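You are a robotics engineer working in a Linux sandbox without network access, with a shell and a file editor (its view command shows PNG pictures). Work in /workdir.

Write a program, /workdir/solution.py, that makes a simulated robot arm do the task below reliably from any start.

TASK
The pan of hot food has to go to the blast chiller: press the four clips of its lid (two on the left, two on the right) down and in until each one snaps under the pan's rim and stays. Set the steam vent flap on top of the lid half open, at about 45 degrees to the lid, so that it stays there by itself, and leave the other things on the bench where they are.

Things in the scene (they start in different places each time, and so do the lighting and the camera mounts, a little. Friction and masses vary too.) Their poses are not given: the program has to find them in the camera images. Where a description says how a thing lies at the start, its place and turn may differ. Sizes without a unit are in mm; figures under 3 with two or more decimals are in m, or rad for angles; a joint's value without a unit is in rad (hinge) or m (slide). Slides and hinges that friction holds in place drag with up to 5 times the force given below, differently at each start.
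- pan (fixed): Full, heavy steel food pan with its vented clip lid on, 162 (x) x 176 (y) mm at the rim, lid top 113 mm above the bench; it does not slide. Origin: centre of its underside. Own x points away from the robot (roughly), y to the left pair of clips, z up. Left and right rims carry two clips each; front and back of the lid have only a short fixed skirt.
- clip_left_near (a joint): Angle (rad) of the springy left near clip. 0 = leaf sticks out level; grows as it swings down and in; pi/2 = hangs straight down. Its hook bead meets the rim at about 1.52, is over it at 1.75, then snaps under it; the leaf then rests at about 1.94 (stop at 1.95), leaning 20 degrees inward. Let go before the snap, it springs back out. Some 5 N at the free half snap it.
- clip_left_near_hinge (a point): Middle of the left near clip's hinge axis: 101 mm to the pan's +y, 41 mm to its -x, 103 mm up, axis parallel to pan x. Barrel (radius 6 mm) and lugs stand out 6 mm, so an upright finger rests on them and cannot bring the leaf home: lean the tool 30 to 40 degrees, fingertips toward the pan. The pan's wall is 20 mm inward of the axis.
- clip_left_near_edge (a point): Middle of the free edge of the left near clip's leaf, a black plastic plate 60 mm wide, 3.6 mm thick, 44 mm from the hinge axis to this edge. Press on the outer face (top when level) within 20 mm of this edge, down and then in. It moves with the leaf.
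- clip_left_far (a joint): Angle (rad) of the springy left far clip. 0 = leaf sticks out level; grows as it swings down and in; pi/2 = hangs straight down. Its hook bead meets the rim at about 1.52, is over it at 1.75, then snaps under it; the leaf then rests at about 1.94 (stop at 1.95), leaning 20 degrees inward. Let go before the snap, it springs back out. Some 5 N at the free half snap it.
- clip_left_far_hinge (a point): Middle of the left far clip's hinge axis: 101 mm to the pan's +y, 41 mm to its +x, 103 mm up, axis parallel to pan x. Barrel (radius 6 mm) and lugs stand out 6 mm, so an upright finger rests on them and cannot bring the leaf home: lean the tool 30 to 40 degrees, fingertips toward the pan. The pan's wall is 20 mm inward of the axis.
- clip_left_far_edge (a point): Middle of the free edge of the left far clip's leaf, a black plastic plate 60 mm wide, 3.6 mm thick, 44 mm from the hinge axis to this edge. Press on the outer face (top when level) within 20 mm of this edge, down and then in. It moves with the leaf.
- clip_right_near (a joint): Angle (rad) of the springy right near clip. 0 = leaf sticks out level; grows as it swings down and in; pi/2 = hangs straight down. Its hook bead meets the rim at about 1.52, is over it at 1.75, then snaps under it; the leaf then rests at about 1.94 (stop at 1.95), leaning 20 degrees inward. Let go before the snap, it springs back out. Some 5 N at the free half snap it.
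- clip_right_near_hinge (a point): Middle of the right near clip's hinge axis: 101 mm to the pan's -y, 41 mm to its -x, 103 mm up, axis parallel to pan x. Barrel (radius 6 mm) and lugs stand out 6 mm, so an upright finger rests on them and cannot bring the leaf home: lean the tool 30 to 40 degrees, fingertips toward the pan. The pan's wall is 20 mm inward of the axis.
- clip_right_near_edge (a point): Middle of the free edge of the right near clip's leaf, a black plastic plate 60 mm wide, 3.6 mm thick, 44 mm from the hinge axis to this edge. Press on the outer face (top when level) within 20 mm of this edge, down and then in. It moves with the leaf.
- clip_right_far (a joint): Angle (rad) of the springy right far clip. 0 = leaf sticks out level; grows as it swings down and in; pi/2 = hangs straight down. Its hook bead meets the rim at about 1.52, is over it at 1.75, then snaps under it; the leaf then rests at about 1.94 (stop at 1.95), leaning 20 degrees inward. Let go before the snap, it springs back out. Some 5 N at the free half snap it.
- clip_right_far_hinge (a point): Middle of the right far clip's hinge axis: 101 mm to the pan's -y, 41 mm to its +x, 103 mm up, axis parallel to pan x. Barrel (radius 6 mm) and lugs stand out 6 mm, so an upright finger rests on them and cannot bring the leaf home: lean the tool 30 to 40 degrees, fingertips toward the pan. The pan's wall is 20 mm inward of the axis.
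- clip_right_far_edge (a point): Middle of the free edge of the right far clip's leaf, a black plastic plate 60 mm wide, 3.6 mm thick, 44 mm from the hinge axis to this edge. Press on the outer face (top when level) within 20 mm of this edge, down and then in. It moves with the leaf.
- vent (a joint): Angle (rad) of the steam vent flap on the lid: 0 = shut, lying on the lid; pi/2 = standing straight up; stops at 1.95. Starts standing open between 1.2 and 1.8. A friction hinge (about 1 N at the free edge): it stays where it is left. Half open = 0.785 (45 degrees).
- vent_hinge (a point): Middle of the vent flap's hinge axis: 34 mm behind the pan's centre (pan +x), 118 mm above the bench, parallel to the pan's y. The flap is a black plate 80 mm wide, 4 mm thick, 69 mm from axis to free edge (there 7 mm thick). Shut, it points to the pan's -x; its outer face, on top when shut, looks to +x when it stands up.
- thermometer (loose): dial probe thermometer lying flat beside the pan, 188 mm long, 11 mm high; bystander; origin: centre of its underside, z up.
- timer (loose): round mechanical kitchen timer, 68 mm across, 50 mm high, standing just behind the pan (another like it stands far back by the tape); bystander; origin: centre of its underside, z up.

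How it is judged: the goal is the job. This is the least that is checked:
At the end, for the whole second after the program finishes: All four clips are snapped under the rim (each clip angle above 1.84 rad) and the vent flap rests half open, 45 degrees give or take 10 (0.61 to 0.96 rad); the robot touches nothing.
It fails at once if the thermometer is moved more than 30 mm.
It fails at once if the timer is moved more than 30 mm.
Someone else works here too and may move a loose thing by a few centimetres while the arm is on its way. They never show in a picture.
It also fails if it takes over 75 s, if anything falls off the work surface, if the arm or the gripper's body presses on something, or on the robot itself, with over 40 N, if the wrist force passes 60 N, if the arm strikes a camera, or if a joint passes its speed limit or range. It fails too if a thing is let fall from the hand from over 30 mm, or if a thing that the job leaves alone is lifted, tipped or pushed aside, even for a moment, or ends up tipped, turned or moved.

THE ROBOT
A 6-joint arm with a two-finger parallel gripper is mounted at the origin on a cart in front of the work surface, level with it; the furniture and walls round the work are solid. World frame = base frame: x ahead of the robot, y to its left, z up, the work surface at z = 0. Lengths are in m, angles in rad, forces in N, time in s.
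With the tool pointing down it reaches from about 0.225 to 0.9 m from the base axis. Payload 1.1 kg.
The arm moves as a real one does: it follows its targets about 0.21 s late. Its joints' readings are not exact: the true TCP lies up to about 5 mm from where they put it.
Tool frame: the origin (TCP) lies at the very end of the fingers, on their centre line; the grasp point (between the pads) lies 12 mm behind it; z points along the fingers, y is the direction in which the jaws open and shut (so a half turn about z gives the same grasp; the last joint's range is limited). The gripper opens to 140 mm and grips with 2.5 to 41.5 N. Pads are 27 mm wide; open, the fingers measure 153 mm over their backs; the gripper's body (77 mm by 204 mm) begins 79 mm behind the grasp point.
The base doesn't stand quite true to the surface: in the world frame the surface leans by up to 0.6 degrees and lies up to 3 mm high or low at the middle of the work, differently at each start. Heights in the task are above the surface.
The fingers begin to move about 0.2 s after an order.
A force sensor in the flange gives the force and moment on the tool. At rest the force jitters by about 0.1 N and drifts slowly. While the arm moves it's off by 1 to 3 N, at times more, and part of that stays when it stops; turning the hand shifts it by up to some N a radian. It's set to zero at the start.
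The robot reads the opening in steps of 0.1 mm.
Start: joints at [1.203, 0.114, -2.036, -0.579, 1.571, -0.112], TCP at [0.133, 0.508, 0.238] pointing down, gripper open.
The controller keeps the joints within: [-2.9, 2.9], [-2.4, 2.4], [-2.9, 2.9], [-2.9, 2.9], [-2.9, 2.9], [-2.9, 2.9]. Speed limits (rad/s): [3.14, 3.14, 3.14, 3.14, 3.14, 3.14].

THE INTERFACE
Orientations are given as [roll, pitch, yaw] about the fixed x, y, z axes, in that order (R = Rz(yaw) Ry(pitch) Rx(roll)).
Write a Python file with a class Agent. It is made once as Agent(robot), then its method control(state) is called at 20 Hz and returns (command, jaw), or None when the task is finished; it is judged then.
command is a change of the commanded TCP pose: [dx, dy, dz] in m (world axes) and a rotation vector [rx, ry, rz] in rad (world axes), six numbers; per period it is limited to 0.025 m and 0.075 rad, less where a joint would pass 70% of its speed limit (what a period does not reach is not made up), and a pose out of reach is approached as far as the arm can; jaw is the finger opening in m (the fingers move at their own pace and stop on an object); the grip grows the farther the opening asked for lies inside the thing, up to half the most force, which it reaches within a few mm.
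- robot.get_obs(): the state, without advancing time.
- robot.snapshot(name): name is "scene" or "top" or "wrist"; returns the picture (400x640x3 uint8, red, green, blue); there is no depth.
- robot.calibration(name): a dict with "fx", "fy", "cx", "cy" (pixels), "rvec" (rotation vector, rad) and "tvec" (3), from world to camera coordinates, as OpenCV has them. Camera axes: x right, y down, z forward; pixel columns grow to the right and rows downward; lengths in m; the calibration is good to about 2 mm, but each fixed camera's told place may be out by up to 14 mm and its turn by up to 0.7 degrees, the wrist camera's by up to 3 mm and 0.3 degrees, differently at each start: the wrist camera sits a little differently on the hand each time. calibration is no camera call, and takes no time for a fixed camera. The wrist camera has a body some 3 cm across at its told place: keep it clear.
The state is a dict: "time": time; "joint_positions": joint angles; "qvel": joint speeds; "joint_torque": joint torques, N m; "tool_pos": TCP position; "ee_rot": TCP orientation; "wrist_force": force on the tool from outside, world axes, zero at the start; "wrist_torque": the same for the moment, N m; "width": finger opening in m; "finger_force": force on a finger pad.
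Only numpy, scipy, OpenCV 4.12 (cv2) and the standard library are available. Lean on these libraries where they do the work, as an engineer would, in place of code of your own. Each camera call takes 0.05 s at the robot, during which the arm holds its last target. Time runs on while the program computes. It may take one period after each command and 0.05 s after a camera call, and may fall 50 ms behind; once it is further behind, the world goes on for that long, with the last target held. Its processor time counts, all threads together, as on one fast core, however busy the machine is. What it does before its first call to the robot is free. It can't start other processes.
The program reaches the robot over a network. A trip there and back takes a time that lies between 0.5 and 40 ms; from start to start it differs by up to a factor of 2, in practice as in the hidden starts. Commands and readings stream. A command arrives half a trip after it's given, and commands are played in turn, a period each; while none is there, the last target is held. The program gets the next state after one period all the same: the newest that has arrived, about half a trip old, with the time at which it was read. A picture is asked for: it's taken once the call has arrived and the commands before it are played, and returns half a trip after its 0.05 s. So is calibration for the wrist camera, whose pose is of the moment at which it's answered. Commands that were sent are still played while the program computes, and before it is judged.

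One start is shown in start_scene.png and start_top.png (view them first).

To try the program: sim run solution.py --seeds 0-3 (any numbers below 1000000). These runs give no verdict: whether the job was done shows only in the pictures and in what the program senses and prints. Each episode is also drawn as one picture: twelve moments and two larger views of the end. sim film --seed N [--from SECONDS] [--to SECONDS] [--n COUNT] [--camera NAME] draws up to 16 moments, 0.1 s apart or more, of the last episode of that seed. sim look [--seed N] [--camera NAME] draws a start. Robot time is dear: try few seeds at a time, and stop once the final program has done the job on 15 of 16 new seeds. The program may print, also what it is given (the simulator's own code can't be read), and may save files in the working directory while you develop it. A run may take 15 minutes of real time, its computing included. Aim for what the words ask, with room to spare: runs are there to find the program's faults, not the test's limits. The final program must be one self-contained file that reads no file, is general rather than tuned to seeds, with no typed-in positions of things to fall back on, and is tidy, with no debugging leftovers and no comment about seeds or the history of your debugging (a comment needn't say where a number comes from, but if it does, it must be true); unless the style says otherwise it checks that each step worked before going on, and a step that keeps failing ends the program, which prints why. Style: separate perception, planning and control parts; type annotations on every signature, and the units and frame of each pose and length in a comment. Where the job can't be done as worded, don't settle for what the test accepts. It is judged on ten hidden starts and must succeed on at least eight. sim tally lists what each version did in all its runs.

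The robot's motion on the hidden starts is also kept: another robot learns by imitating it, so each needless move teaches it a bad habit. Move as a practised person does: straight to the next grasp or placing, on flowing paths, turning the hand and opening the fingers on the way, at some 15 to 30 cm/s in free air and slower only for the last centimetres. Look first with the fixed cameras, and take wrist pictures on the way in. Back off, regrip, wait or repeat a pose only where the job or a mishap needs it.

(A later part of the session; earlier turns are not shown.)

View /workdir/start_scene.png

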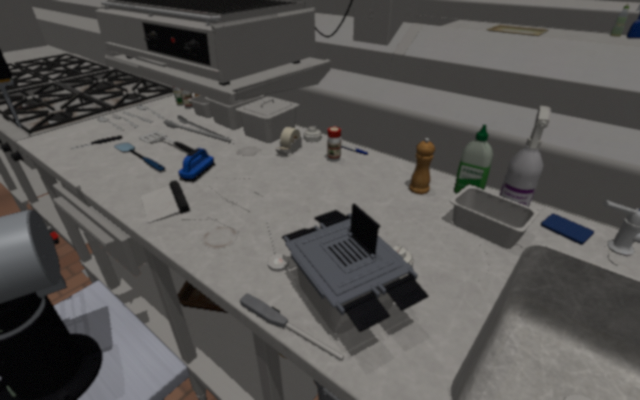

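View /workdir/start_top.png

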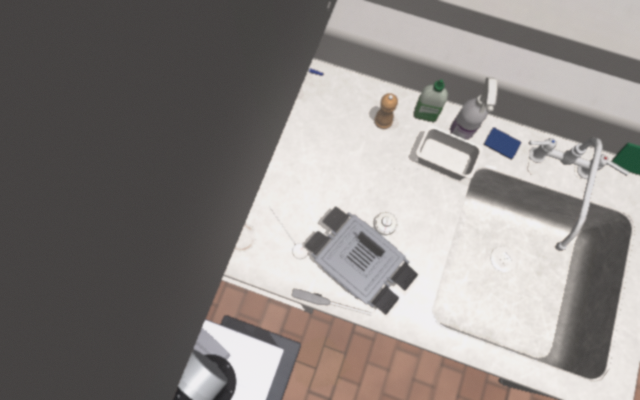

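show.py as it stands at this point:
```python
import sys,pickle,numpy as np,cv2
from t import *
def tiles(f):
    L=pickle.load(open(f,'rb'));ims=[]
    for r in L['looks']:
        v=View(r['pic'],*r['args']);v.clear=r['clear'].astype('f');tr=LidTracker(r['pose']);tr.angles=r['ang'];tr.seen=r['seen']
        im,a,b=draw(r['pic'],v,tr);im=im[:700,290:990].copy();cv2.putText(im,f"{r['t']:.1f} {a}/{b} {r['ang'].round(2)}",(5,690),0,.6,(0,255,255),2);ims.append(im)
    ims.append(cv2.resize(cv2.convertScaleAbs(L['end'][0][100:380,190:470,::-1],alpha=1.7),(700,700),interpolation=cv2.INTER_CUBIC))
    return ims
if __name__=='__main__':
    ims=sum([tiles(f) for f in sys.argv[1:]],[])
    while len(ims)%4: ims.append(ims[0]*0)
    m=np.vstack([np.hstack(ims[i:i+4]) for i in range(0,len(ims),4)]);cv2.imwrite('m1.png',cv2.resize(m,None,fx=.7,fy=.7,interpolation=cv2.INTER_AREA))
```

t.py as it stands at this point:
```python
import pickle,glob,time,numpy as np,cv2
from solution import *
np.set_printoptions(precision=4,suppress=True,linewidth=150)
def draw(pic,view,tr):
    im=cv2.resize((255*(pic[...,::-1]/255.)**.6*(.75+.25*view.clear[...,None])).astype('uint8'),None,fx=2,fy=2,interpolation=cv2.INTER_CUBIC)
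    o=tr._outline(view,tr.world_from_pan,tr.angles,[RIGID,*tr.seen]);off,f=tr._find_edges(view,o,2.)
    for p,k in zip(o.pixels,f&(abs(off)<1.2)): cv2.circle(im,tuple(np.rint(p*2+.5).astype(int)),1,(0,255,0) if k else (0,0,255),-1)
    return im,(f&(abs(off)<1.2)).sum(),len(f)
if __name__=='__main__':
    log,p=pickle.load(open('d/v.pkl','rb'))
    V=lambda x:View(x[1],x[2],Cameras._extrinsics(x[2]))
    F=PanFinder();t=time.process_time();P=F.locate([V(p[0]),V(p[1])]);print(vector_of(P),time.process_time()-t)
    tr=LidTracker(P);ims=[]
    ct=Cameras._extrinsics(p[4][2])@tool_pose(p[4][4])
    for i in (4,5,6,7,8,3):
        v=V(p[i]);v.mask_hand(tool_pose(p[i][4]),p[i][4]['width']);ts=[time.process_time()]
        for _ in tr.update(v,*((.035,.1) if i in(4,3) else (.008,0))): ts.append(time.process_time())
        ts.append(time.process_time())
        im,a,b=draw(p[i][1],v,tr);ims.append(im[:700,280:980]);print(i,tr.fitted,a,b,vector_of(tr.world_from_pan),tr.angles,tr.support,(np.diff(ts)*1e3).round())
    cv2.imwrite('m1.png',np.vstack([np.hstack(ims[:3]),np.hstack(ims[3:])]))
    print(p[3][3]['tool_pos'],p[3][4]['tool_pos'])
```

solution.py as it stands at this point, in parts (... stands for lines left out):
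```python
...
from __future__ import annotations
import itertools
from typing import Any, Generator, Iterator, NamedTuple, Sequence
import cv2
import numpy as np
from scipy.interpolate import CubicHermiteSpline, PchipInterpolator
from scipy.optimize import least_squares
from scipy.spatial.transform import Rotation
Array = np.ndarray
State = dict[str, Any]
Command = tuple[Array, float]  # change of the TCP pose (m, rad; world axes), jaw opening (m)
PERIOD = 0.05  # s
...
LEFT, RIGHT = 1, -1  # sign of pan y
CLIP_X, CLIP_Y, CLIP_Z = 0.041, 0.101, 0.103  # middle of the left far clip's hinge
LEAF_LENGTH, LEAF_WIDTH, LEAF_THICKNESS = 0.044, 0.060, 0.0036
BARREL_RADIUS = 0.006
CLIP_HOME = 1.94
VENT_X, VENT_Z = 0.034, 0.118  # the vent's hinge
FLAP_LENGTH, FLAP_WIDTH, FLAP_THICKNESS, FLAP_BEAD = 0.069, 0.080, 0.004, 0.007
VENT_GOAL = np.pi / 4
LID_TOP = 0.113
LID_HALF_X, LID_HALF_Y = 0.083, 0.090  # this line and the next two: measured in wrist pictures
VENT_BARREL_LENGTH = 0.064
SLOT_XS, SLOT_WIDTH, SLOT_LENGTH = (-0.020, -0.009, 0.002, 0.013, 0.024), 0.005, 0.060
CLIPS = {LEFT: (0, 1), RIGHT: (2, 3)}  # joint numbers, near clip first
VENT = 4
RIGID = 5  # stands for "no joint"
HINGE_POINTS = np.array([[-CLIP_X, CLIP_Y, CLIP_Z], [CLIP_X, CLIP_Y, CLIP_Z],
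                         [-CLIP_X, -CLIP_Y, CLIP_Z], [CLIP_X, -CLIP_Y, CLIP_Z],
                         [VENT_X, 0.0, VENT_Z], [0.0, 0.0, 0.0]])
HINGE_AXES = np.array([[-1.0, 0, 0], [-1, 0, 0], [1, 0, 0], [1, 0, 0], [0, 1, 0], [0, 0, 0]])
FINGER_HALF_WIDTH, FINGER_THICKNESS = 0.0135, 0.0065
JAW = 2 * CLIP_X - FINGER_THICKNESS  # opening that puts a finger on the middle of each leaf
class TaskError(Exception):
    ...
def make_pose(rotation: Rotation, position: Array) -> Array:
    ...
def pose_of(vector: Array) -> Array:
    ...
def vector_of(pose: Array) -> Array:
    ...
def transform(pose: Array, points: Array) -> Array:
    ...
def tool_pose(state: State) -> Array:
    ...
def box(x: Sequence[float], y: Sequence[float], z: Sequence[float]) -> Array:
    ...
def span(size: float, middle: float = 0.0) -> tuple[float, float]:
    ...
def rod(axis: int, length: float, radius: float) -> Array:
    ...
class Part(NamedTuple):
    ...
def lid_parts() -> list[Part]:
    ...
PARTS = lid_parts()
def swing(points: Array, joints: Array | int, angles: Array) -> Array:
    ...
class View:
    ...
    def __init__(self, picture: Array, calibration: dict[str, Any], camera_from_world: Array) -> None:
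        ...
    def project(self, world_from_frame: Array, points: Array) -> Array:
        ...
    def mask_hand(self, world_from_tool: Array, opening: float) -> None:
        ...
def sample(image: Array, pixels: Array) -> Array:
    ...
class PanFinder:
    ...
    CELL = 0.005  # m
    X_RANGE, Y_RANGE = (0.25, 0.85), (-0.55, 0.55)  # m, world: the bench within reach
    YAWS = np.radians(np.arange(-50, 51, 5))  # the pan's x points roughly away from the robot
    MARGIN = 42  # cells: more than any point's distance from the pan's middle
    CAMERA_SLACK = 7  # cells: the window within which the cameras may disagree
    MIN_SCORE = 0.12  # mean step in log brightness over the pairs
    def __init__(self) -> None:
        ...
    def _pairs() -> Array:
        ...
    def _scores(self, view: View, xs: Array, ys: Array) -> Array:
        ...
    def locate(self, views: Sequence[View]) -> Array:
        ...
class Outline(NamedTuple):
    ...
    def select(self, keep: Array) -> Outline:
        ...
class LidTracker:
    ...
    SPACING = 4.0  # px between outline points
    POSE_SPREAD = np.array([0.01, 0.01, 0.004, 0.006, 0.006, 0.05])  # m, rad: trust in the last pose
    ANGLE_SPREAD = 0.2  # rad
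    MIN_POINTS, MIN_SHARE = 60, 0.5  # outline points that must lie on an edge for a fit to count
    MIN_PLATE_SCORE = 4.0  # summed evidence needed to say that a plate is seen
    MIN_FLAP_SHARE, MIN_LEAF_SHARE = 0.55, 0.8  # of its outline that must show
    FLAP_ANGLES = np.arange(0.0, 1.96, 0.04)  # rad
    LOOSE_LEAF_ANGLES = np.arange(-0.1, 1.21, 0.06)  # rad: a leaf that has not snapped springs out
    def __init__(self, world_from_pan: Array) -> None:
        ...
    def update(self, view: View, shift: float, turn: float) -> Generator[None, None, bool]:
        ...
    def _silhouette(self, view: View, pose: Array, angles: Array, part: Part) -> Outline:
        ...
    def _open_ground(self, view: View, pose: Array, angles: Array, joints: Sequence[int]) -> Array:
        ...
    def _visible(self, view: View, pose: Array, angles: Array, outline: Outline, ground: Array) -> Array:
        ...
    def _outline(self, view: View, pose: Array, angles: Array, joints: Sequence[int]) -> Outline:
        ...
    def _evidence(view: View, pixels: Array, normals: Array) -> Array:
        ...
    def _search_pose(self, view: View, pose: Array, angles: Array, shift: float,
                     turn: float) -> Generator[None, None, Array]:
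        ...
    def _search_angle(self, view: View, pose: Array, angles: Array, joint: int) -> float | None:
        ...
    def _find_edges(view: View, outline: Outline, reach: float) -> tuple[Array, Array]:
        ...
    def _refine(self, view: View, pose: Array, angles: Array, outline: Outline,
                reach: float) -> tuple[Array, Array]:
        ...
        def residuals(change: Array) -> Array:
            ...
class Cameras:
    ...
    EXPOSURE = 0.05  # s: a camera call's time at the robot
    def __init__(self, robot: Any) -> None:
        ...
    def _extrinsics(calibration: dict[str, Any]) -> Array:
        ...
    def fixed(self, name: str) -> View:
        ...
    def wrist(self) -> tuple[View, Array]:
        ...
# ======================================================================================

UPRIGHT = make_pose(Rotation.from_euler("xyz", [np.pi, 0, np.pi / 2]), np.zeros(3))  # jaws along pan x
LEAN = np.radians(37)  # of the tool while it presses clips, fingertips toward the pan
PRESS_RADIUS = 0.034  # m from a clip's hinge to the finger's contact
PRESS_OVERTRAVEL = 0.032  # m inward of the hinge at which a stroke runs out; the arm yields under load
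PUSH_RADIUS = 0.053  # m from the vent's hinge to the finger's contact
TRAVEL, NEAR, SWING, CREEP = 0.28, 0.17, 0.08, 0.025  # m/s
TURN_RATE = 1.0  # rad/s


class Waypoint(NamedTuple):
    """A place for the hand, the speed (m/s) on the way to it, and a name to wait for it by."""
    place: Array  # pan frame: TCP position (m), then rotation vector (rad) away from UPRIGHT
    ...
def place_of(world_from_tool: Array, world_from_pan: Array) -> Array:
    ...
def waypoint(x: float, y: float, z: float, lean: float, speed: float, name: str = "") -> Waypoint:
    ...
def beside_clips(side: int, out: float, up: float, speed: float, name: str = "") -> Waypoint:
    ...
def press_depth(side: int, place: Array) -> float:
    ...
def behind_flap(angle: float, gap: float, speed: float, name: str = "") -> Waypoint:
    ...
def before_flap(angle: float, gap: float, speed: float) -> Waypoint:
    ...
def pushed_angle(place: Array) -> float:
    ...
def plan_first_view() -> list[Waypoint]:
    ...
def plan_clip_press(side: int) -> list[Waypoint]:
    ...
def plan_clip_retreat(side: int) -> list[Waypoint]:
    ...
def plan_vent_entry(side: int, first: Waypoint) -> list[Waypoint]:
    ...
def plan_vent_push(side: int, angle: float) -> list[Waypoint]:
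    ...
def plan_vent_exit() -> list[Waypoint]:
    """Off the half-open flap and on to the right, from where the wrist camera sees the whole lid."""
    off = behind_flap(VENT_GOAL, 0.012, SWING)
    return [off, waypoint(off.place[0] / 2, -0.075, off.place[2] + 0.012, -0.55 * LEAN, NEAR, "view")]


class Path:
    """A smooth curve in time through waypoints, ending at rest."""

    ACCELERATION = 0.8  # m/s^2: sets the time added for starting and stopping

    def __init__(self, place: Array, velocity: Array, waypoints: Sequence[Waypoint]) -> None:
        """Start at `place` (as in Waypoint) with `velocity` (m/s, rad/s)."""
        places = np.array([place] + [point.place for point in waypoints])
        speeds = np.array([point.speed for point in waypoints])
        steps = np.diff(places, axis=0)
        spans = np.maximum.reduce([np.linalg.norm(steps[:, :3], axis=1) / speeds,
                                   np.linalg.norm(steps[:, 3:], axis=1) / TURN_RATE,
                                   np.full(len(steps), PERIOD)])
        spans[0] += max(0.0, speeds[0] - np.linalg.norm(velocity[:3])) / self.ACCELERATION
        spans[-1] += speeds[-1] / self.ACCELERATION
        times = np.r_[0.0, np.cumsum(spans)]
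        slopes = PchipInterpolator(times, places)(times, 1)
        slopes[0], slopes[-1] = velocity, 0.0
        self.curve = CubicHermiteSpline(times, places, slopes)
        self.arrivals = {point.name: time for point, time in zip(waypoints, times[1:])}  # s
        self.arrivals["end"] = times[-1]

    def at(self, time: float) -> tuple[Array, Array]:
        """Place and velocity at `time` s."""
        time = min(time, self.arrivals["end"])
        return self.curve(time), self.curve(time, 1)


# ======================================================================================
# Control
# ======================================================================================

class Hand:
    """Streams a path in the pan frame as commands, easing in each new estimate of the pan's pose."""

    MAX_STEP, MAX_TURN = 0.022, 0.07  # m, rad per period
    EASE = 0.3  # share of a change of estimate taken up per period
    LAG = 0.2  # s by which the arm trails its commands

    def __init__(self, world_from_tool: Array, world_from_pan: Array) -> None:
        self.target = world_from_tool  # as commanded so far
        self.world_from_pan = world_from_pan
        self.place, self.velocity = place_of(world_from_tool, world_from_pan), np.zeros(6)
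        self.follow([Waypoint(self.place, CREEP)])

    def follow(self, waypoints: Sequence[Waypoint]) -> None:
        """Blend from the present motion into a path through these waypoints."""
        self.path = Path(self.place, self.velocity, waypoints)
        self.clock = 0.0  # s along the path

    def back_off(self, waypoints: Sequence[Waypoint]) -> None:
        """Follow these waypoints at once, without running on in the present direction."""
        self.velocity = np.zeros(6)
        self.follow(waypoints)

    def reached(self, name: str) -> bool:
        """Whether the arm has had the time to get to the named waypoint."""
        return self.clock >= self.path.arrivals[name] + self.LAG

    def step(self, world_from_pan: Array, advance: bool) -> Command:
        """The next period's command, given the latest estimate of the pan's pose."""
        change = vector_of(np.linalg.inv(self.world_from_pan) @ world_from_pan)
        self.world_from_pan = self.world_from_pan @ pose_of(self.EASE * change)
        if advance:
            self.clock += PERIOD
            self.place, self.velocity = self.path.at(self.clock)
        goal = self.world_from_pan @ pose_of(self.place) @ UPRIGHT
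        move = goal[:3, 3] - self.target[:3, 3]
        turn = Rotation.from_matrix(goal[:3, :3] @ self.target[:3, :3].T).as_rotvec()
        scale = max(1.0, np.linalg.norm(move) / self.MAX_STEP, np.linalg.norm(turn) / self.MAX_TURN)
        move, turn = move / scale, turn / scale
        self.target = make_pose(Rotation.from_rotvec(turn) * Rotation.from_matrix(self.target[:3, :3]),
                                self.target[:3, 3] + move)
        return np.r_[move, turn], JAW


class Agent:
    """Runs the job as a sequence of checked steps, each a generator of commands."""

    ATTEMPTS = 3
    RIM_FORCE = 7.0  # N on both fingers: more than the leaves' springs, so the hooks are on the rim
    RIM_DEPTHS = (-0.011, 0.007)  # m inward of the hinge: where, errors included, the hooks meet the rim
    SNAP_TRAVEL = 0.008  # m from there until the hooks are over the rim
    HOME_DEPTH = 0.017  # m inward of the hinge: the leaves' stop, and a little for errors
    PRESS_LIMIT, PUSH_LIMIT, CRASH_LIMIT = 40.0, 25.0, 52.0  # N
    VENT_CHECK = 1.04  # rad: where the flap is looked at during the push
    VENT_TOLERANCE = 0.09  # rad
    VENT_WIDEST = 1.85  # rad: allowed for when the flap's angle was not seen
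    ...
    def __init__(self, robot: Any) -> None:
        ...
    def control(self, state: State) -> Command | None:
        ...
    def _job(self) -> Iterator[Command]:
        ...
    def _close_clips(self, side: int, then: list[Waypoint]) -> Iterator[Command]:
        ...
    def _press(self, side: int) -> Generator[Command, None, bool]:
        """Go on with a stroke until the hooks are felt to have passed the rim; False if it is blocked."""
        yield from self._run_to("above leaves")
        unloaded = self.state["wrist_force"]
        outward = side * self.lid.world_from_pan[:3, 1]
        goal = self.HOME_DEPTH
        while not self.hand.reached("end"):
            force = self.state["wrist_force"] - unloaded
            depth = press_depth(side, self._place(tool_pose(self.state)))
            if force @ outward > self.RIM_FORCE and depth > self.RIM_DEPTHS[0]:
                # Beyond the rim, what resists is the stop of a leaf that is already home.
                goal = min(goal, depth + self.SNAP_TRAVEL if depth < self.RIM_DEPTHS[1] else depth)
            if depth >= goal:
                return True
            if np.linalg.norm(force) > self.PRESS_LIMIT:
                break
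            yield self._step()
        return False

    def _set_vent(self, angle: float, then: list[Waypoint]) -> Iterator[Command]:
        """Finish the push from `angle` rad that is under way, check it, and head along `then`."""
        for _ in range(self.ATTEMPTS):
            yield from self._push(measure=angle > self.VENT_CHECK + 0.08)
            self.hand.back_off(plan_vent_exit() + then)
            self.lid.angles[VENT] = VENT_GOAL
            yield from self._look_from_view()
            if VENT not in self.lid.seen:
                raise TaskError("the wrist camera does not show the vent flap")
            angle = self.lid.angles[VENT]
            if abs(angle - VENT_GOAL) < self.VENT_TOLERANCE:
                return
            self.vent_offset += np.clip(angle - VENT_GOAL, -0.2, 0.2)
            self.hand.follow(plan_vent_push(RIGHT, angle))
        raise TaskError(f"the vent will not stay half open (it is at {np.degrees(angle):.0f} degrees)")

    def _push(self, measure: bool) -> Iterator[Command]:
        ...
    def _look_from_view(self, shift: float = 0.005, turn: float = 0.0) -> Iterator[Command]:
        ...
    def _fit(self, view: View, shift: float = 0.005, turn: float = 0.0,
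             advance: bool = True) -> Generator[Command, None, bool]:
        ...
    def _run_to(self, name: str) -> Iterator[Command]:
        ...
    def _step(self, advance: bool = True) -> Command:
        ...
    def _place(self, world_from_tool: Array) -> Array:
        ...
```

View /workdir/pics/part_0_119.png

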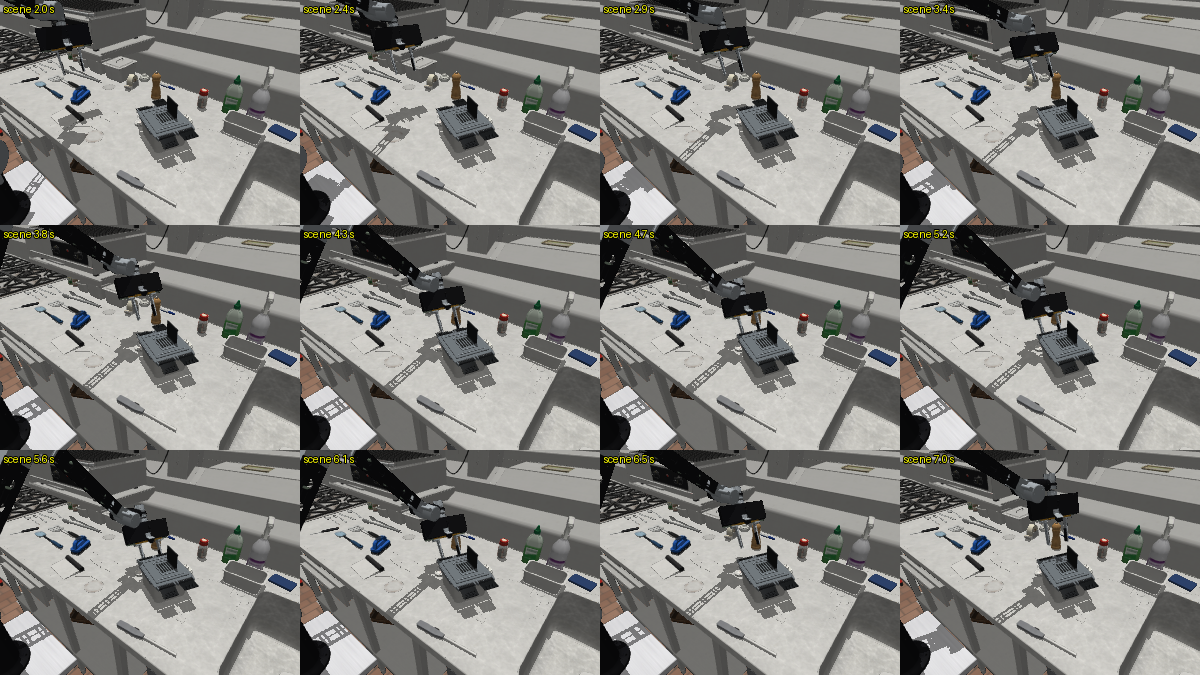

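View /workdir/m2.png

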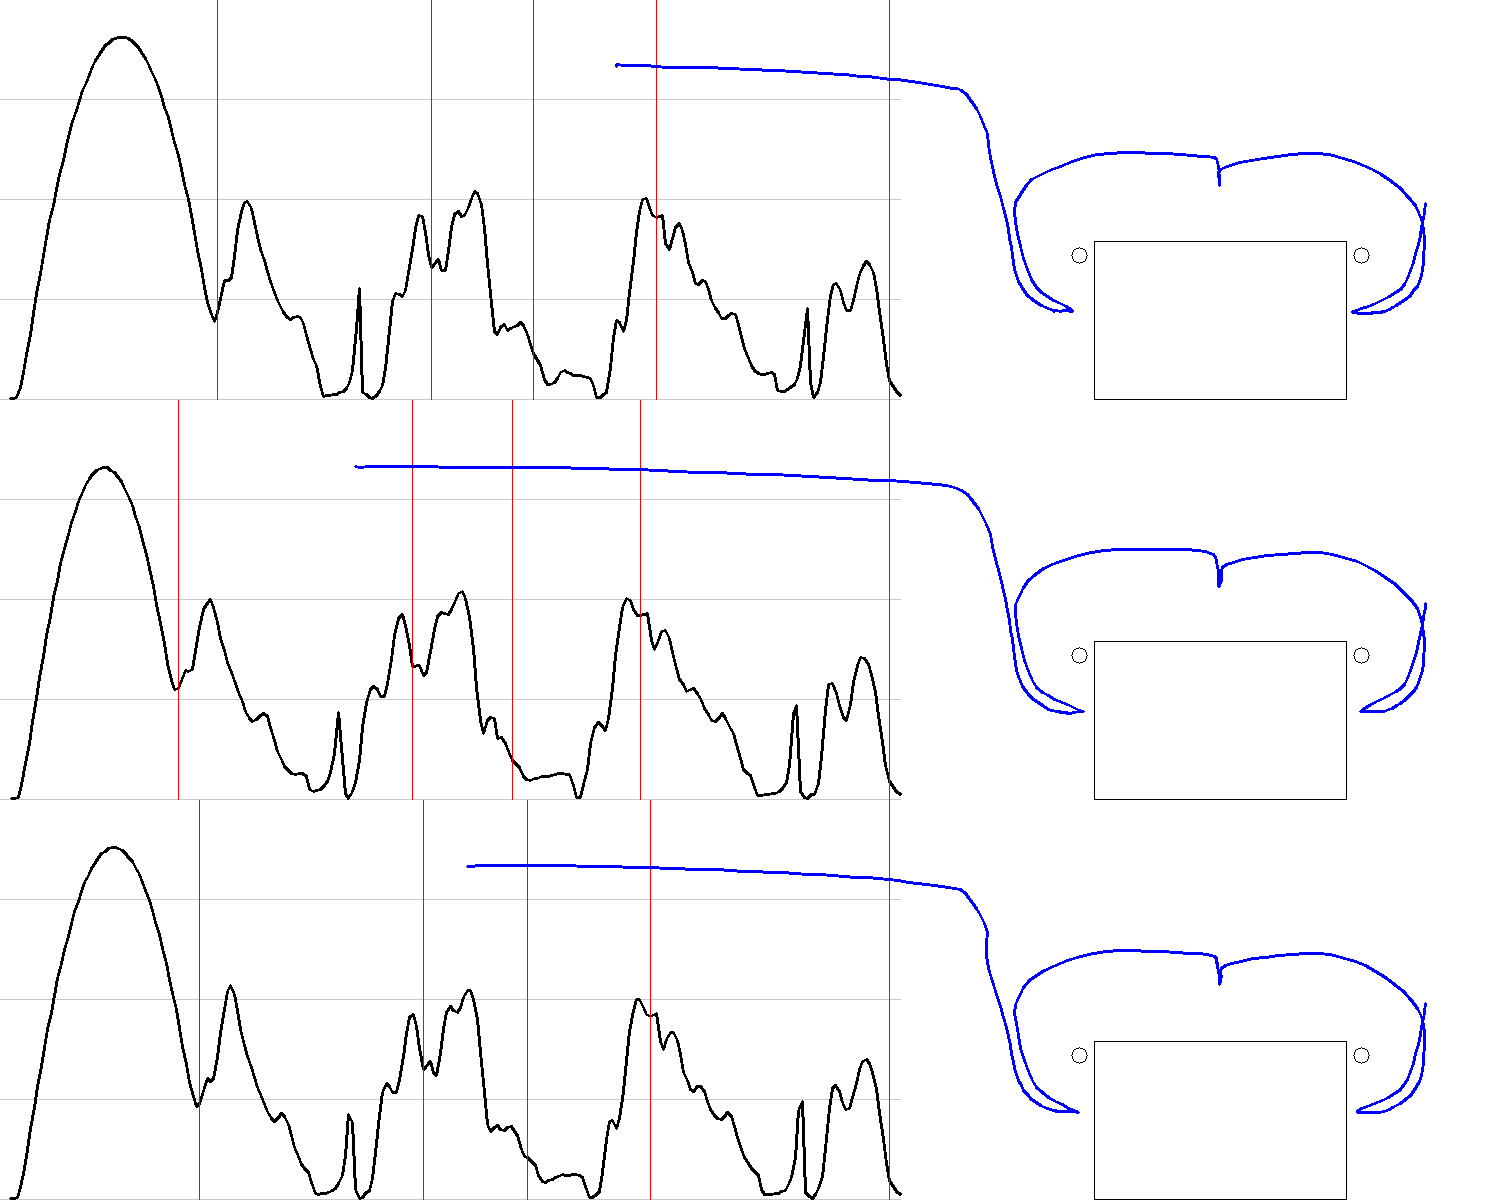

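```bash
cd /workdir; python - <<'E'
s=open('solution.py').read()
def rep(a,b):
    global s
    assert s.count(a)==1,a
    s=s.replace(a,b)
rep("= 0.28, 0.17,","= 0.23, 0.17,")
rep("VENT_TOLERANCE = 0.09","VENT_TOLERANCE = 0.11")
a=s.index("            force = self.state[\"wrist_force\"] - unloaded\n            depth");b=s.index("    def _set_vent")
s=s[:a]+'''            force = (self.state["wrist_force"] - unloaded) @ outward
            depth = press_depth(side, self._place(tool_pose(self.state)))
            if force > self.RIM_FORCE and depth > self.RIM_DEPTHS[0]:
                goal = min(goal, depth + self.SNAP_TRAVEL)
            if depth >= goal:
                return True
            if force > self.PRESS_LIMIT:
                return depth > self.RIM_DEPTHS[1]  # beyond the rim, what resists is the leaves' stop
            yield self._step()
        return False

'''+s[b:]
rep("= 40.0, 25.0, 52.0","= 30.0, 25.0, 52.0")
rep("(-0.011, 0.007)","(-0.012, 0.007)")
open('solution.py','w').write(s)
E
cat > fault.py <<'E'

_pr2=Agent._press;_n={1:0,-1:0,'v':0}
def _p3(s,side):
    _n[side]+=1
    s.HOME_DEPTH=-0.016 if _n[side]==1 and side in SIDES else Agent.HOME_DEPTH
    return (yield from _pr2(s,side))
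Agent._press=_p3
_pu2=Agent._push
def _p4(s,measure):
    _n['v']+=1
    if _n['v']==1: s.vent_offset=OFF;measure=False
    yield from _pu2(s,measure)
Agent._push=_p4
E
(cat solution.py dbg_tail.py; echo "SIDES=(1,-1);OFF=0.3"; cat fault.py) > f1.py; (cat solution.py dbg_tail.py; echo "SIDES=();OFF=-0.15"; cat fault.py) > f2.py; sim run f1.py --seeds 98; sim run f2.py --seeds 4;  python show.py $(ls d/r_*|tail -2)
```

View /workdir/m1.png

```text
seed 98: ran (20.17 s, 0.05 s of it while the program computed)
  peaks (forces smoothed over 0.04 s; joint_speed as a share of its limit): {'wrist_N': 24.72, 'joint_speed': 0.26}
  printed:
    coarse [ 555.    10.     0.     0.     0.  -174.5]
    3.06 True [ 549.5    2.4    0.4   11.3    2.8 -145.5] [0.1  0.3  0.13 0.   1.43] {0, 1, 2, 3, 4}
     press 1 t 4.41 pre 1.0 contact -56.8 peak [ 0.1  1.8 -1.4] at -14.7 end -14.7 f 1.8 True
    5.36 True [ 549.3   -0.2    0.2    5.2    4.2 -145.6] [1.02 0.99 0.14 0.02 1.43] {0, 1, 2, 3}
     press 1 t 7.72 pre 0.6 contact -4.3 peak [-3.7 20.7  5.3] at -2.1 end 3.8 f 8.5 True
    8.82 True [ 548.8    2.4    0.5    7.8   11.3 -147.4] [ 1.94  1.94  0.13 -0.01  1.43] {2, 3}
     push t 11.42 offset 0.300 angle 0.912 [-2.1  3.  14.4]
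    12.57 True [ 548.1    2.5    2.3    2.2    7.  -143.5] [ 1.94  1.94  0.16 -0.05  0.71] {2, 3, 4}
     press -1 t 13.82 pre 1.8 contact -1.3 peak [ 0.8 -3.  -1.9] at -13.5 end -13.5 f 3.0 True
    14.97 True [ 548.6    1.8    2.5    4.    -1.5 -143.8] [1.94 1.94 1.15 1.15 0.74] {2, 3, 4}
     press -1 t 17.32 pre 2.7 contact -0.8 peak [-10.  -21.6   8.5] at 2.7 end 7.9 f 7.4 True
    18.68 True [ 548.4    0.9    2.9   -4.7    0.4 -143.1] [1.94 1.94 1.94 1.94 0.72] {4}
    Done: four clips snapped, vent at 41 degrees.
    d/r_1799215757895325127.pkl
seed 98 drawn, picture: /workdir/pics/film_11_98.png
1 run
seed 4: ran (14.82 s)
  peaks (forces smoothed over 0.04 s; joint_speed as a share of its limit): {'wrist_N': 22.75, 'joint_speed': 0.27}
  printed:
    coarse [ 510.  -210.     0.     0.     0.  -610.9]
    3.86 True [ 511.2 -215.8    1.7    3.3    7.2 -609.4] [0.51 0.33 0.4  0.4  1.73] {0, 1, 4}
     press 1 t 6.06 pre 1.4 contact -3.4 peak [ 2.  18.4 -2.1] at -0.4 end 9.3 f -0.6 True
    7.16 True [ 510.5 -217.5    1.3   -2.2   10.1 -610.3] [1.94 1.94 0.4  0.4  1.72] {4}
     push t 9.02 offset -0.150 angle 0.766 [1.1 1.4 5. ]
    9.92 True [ 511.3 -213.     1.    -6.    13.  -607.3] [1.94 1.94 0.46 0.06 0.89] {2, 3, 4}
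     press -1 t 12.02 pre 1.6 contact -2.8 peak [ -9.1 -18.3  10.8] at -0.2 end 8.9 f 0.6 True
    13.32 True [ 510.8 -214.1    3.    -9.7   12.  -608.8] [1.94 1.94 1.94 1.94 0.91] {4}
    Done: four clips snapped, vent at 52 degrees.
    d/r_1799215774120274846.pkl
seed 4 drawn, picture: /workdir/pics/film_12_4.png
1 run
```

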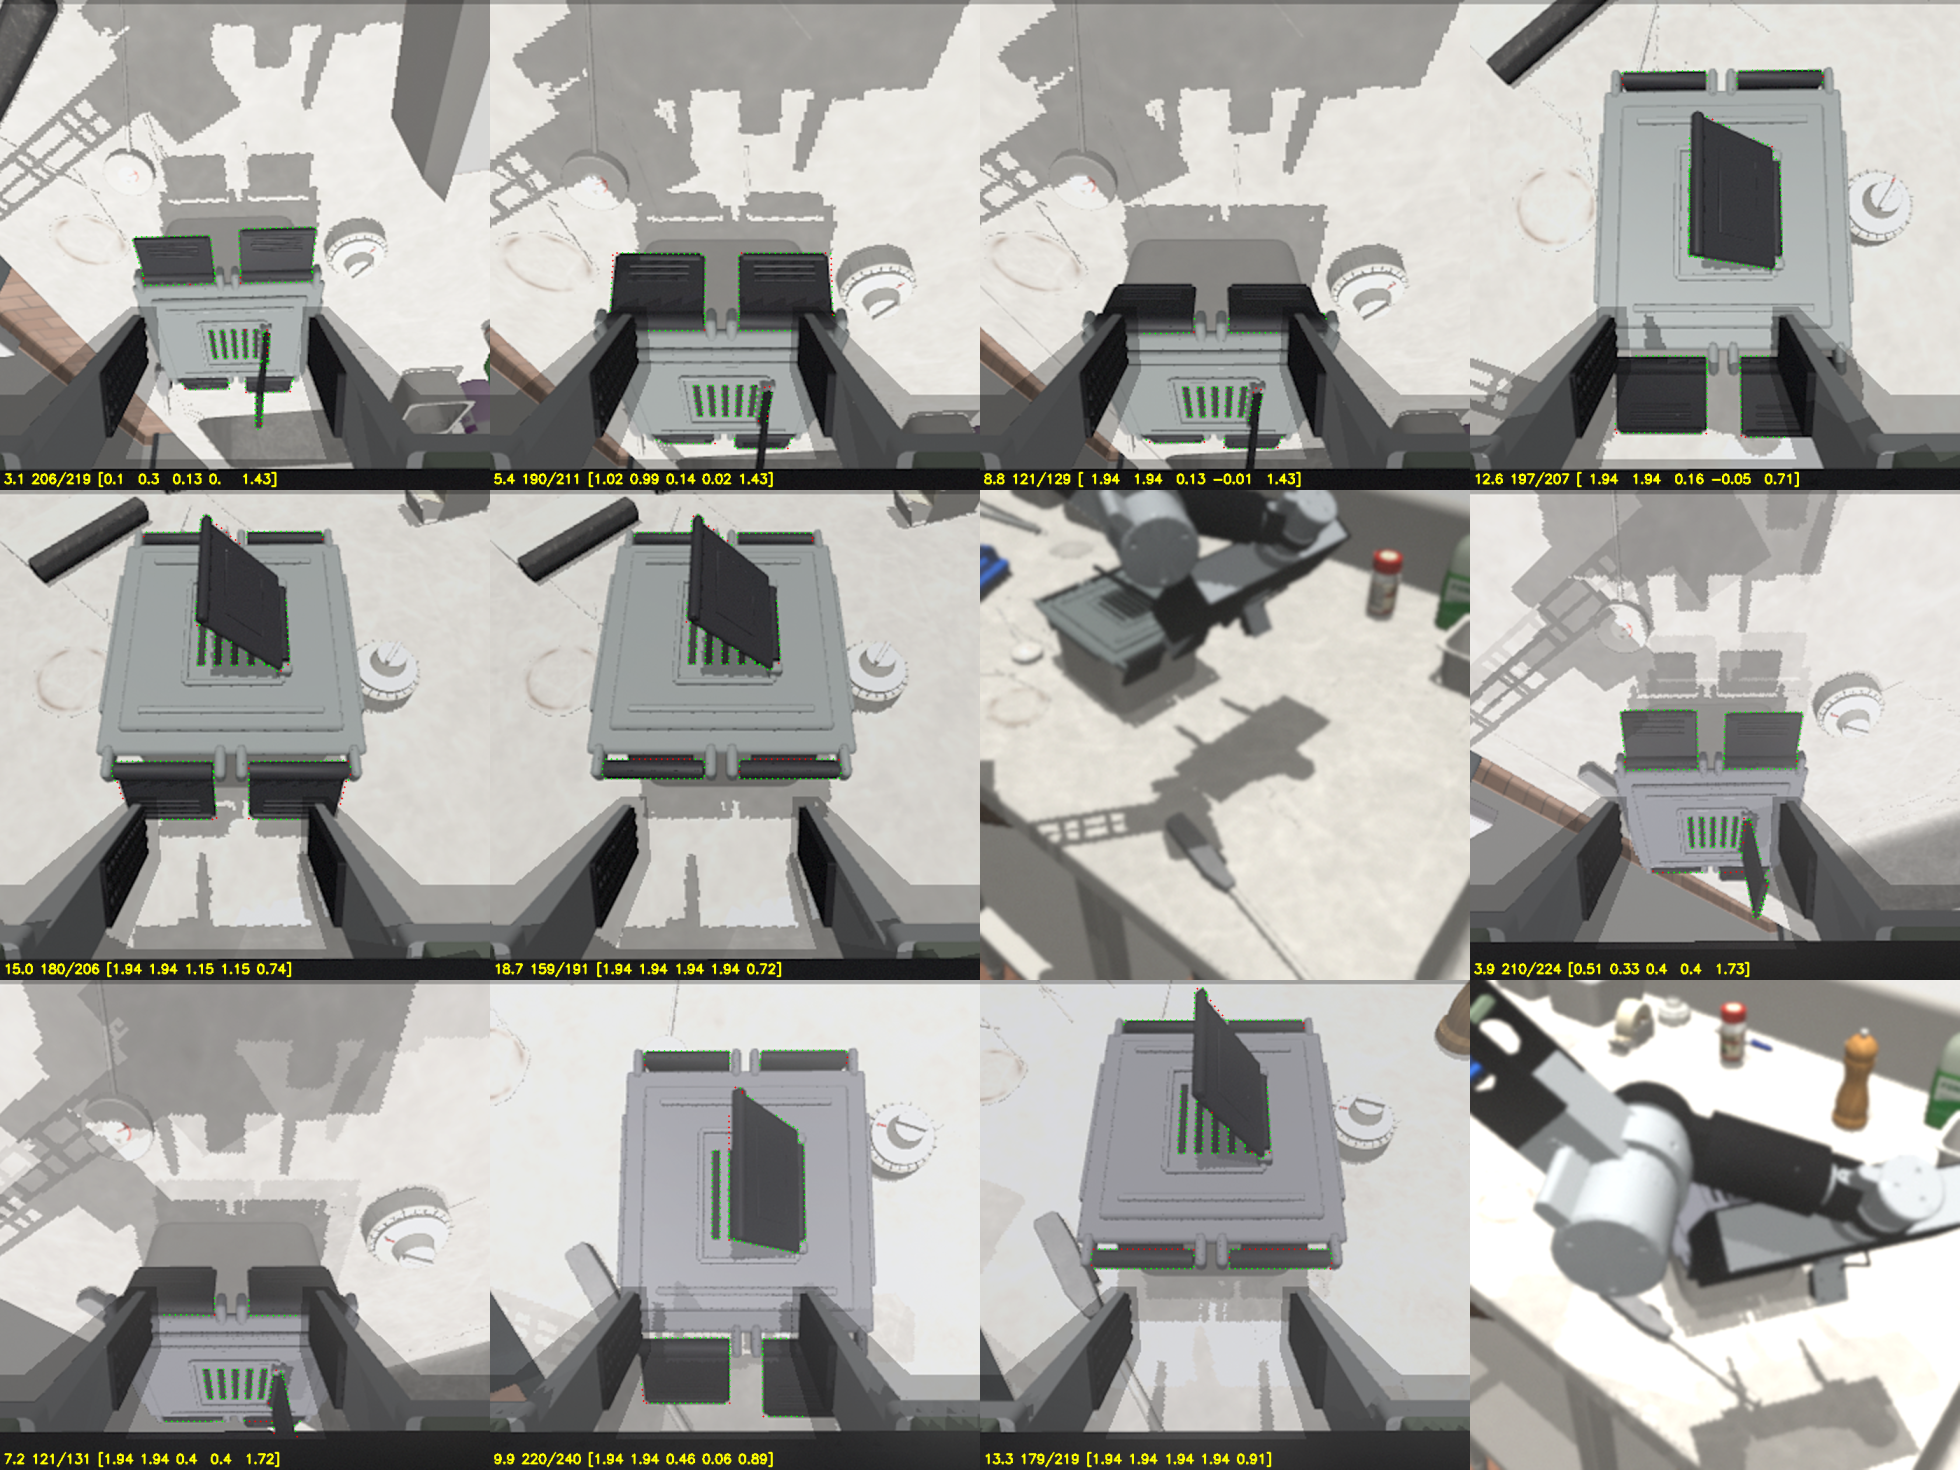

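```bash
cd /workdir; python - <<'E'
import glob,pickle
from t import *
L=pickle.load(open(sorted(glob.glob('d/r_*'))[-2],'rb'))
a=cv2.resize(L['looks'][0]['pic'][...,::-1],None,fx=2,fy=2)
b=cv2.resize(cv2.convertScaleAbs(L['fixed'][1][0][:200,60:380,::-1],alpha=1.8),None,fx=4,fy=4,interpolation=cv2.INTER_CUBIC)
cv2.imwrite('m1.png',np.vstack([a,b]))
E
```

View /workdir/m1.png

View /workdir/pics/film_11_98.png

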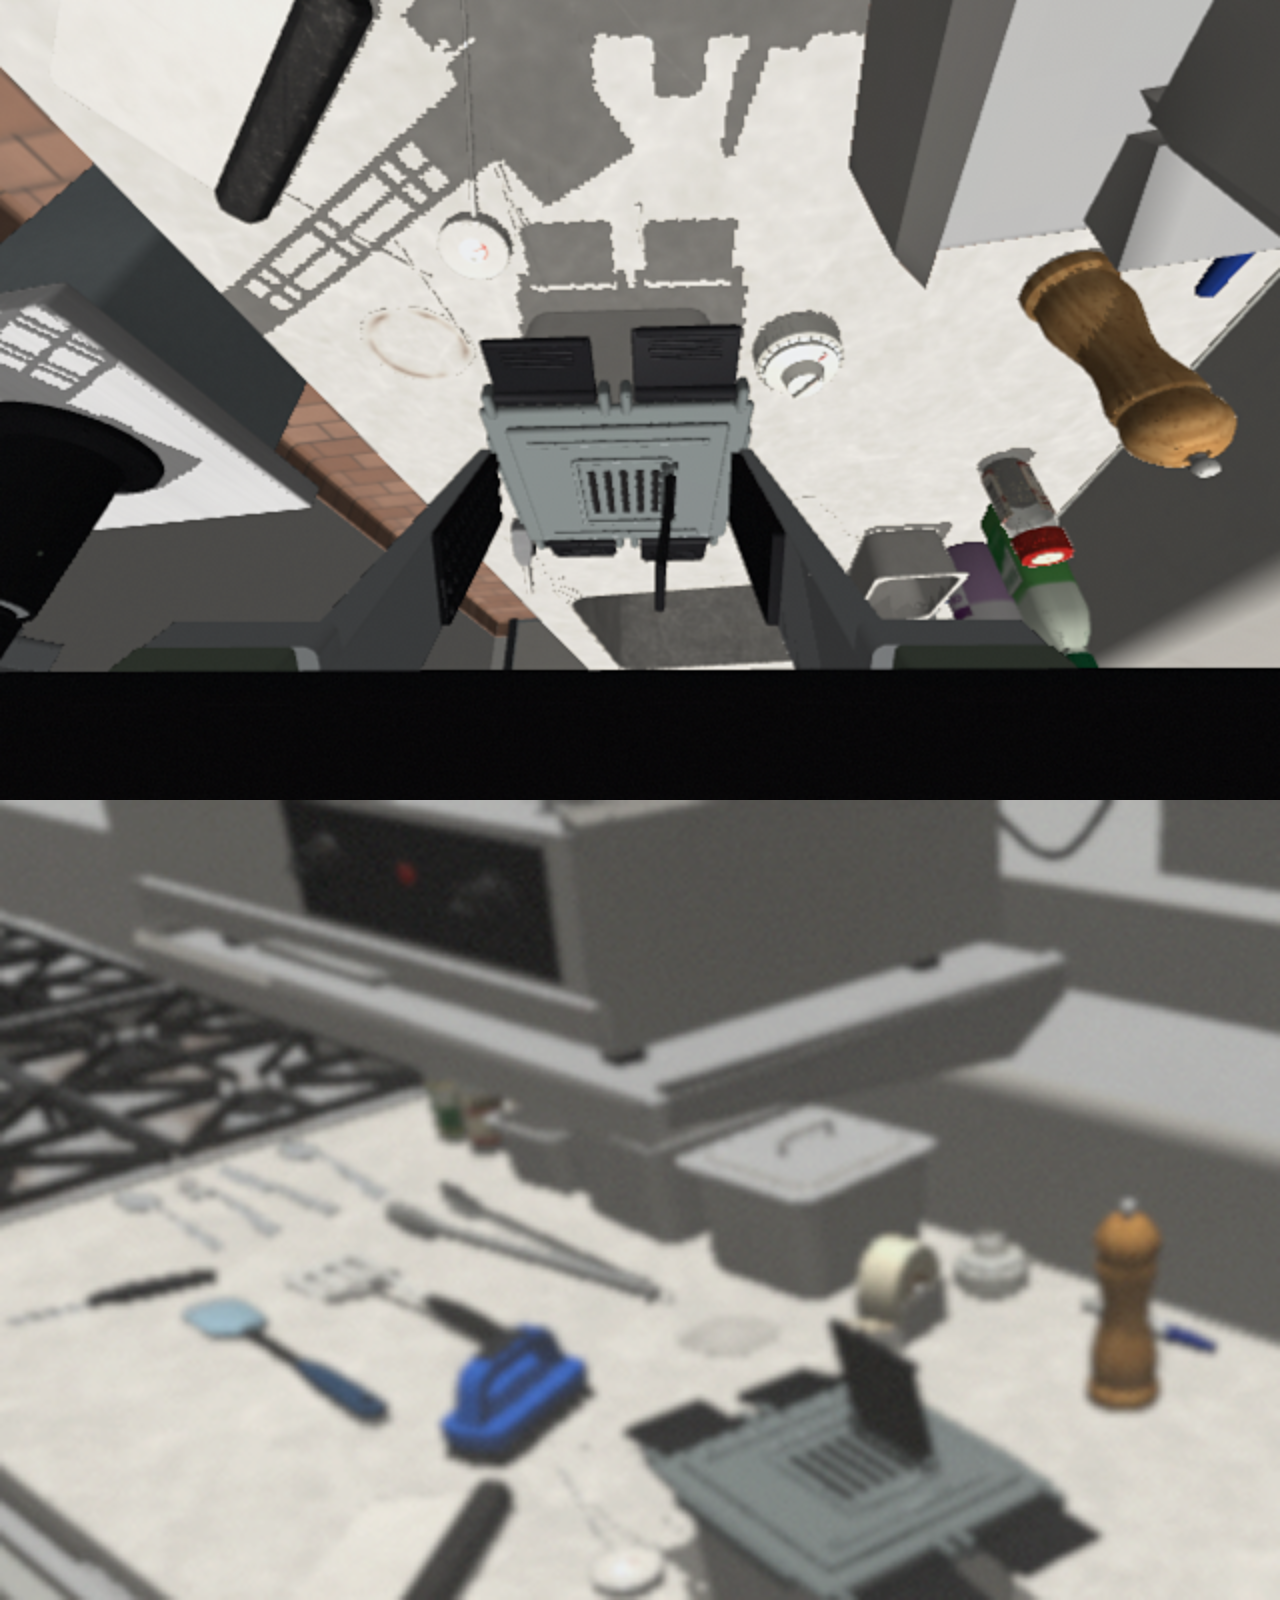

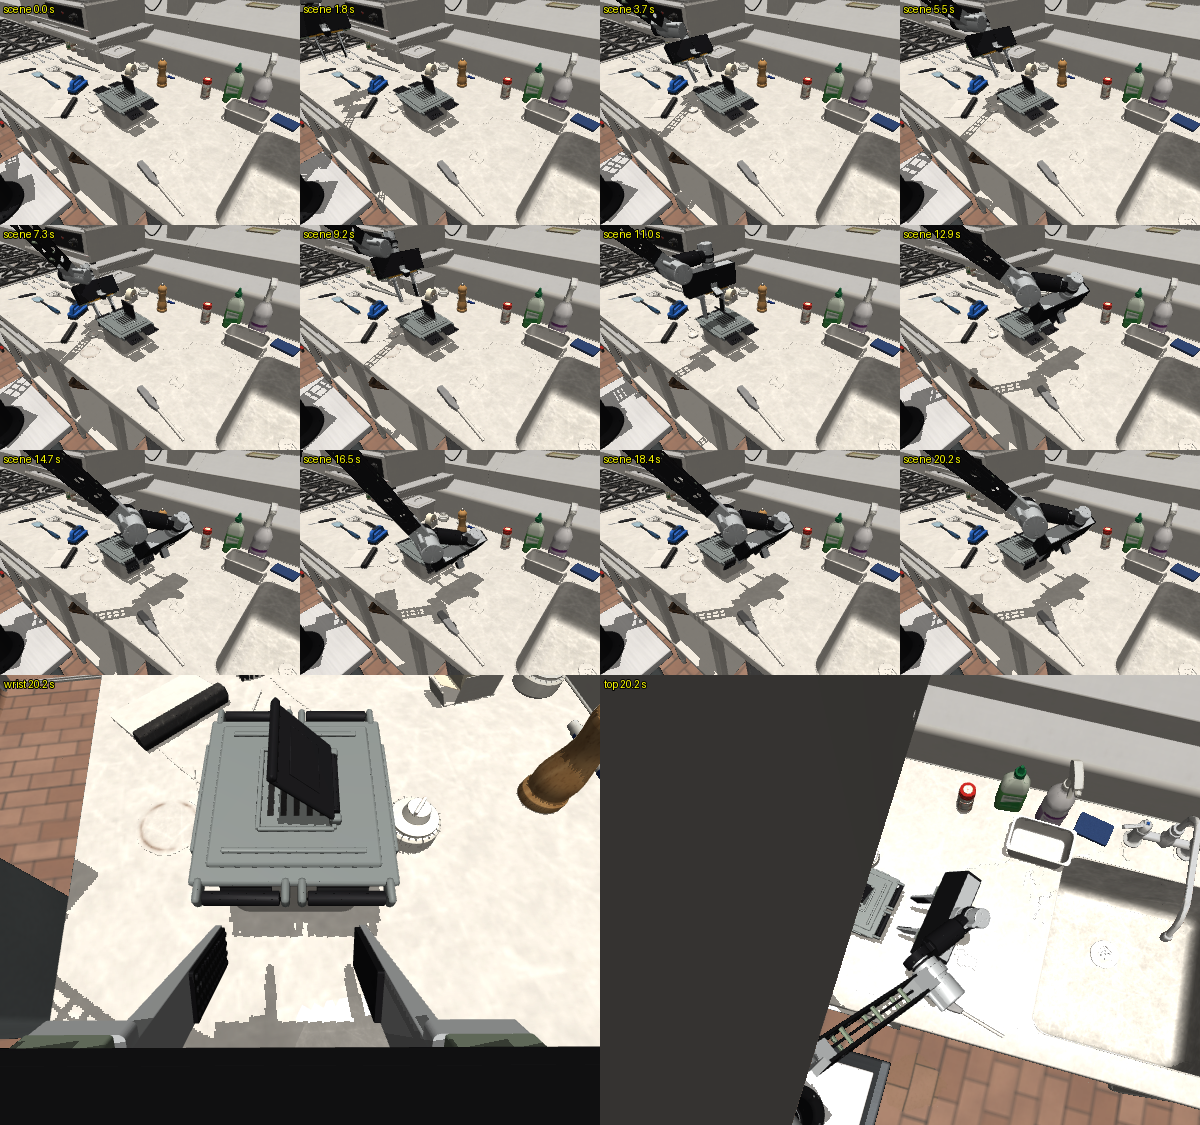

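```bash
cd /workdir; cat > sh.py <<'E'
import glob,pickle
from t import *
L=pickle.load(open(sorted(glob.glob('d/r_*'))[-2],'rb'))
w=View(L['looks'][0]['pic'],*L['looks'][0]['args']);s=View(L['fixed'][1][0],*L['fixed'][1][1])
for n,a,b in [('top',(925,287),(658,1090)),('bottom',(850,167),(662,1145)),('foot',(1160,105),(625,1055)),('milltop',(1207,467),(1128,1205)),('millbase',(1060,275),(1124,1395))]:
    r=least_squares(lambda P:np.r_[w.project(np.eye(4),P)-np.array(a)/2,s.project(np.eye(4),P)-[b[0]/4+60,(b[1]-800)/4]],[.7,.3,.3]);print(n,r.x,r.fun)
print('cam',np.linalg.inv(w.camera_from_world)[:3,3])
# arm geometry from joint readings
S=[x for f in sorted(glob.glob('d/r_*')) for x,_ in pickle.load(open(f,'rb'))['st'][::5]]
def fk(p,q):
    R=Rotation.from_euler('z',q[:,0]);a=q[:,1];b=q[:,1]-q[:,2];c=b+q[:,3]
    d=lambda t,l,o=0:np.c_[l*np.sin(t)+o*np.cos(t),0*t,l*np.cos(t)-o*np.sin(t)]
    return R.apply(d(a,p[0],p[6])+d(b,p[1],p[7])+d(c,p[2],p[8])+[0,p[3],p[4]])
q=np.array([x['joint_positions'] for x in S]);T=np.array([tool_pose(x) for x in S])
r=least_squares(lambda p:(fk(p,q)+p[5]*T[:,:3,2]-T[:,:3,3]).ravel(),np.ones(9)*.1);print(r.x,np.abs(r.fun).max())
E
python sh.py; cat > poses.py <<'E'
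import pickle,glob
from t import *
ds=[pickle.load(open(f,'rb')) for f in sorted(glob.glob('d/p_*'))];F=PanFinder();o=[]
for s in range(10,131):
    k=ds[0]['scene'][1];im=cv2.imread(f'L/scene_{s}.png');o.append([s,*vector_of(F.locate([View(im[...,::-1].copy(),k,Cameras._extrinsics(k))]))[[0,1,5]]])
o=np.array(o);np.save('poses.npy',o)
c=o[:,1:3]+.33*np.c_[-np.sin(o[:,3]),np.cos(o[:,3])]+.1*np.c_[np.cos(o[:,3]),np.sin(o[:,3])]
i=np.argsort(-np.minimum(c[:,0]-.72,c[:,1]-.3));print(np.c_[o,c][i[:10]])
E
python poses.py
```

```text
top [0.655  0.2847 0.2454] [ 0.4843  0.3672 -3.571   4.0448]
bottom [0.6517 0.2865 0.2102] [ 0.5901  0.3496 -3.8045  3.0174]
foot [0.662  0.3194 0.2629] [ 0.1927  0.1635 -2.4527  3.277 ]
milltop [0.8826 0.0417 0.1546] [ 0.3816  0.5174 -0.6898  1.9317]
millbase [ 0.8808  0.0443 -0.006 ] [ 0.9779  0.8815 -1.7589  2.5707]
cam [0.6185 0.3497 0.3154]
[ 0.4368  0.3802  0.1538  0.0587  0.2455  0.233  -0.     -0.     -0.    ] 4.440892098500626e-16
[[124.       0.69    -0.005   -0.0873   0.8184   0.315 ]
 [ 13.       0.61    -0.01    -0.0873   0.7384   0.31  ]
 [ 98.       0.595    0.05    -0.0873   0.7234   0.37  ]
 [ 87.       0.665    0.01    -0.3491   0.8718   0.2859]
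 [125.       0.56    -0.015   -0.2618   0.742    0.2779]
 [ 81.       0.635   -0.055    0.       0.735    0.275 ]
 [ 15.       0.535    0.015   -0.4363   0.7651   0.2718]
 [ 58.       0.61    -0.075    0.0873   0.6809   0.2625]
 [ 32.       0.545   -0.04    -0.2618   0.727    0.2529]
 [ 61.       0.555   -0.07    -0.0873   0.6834   0.25  ]]
```

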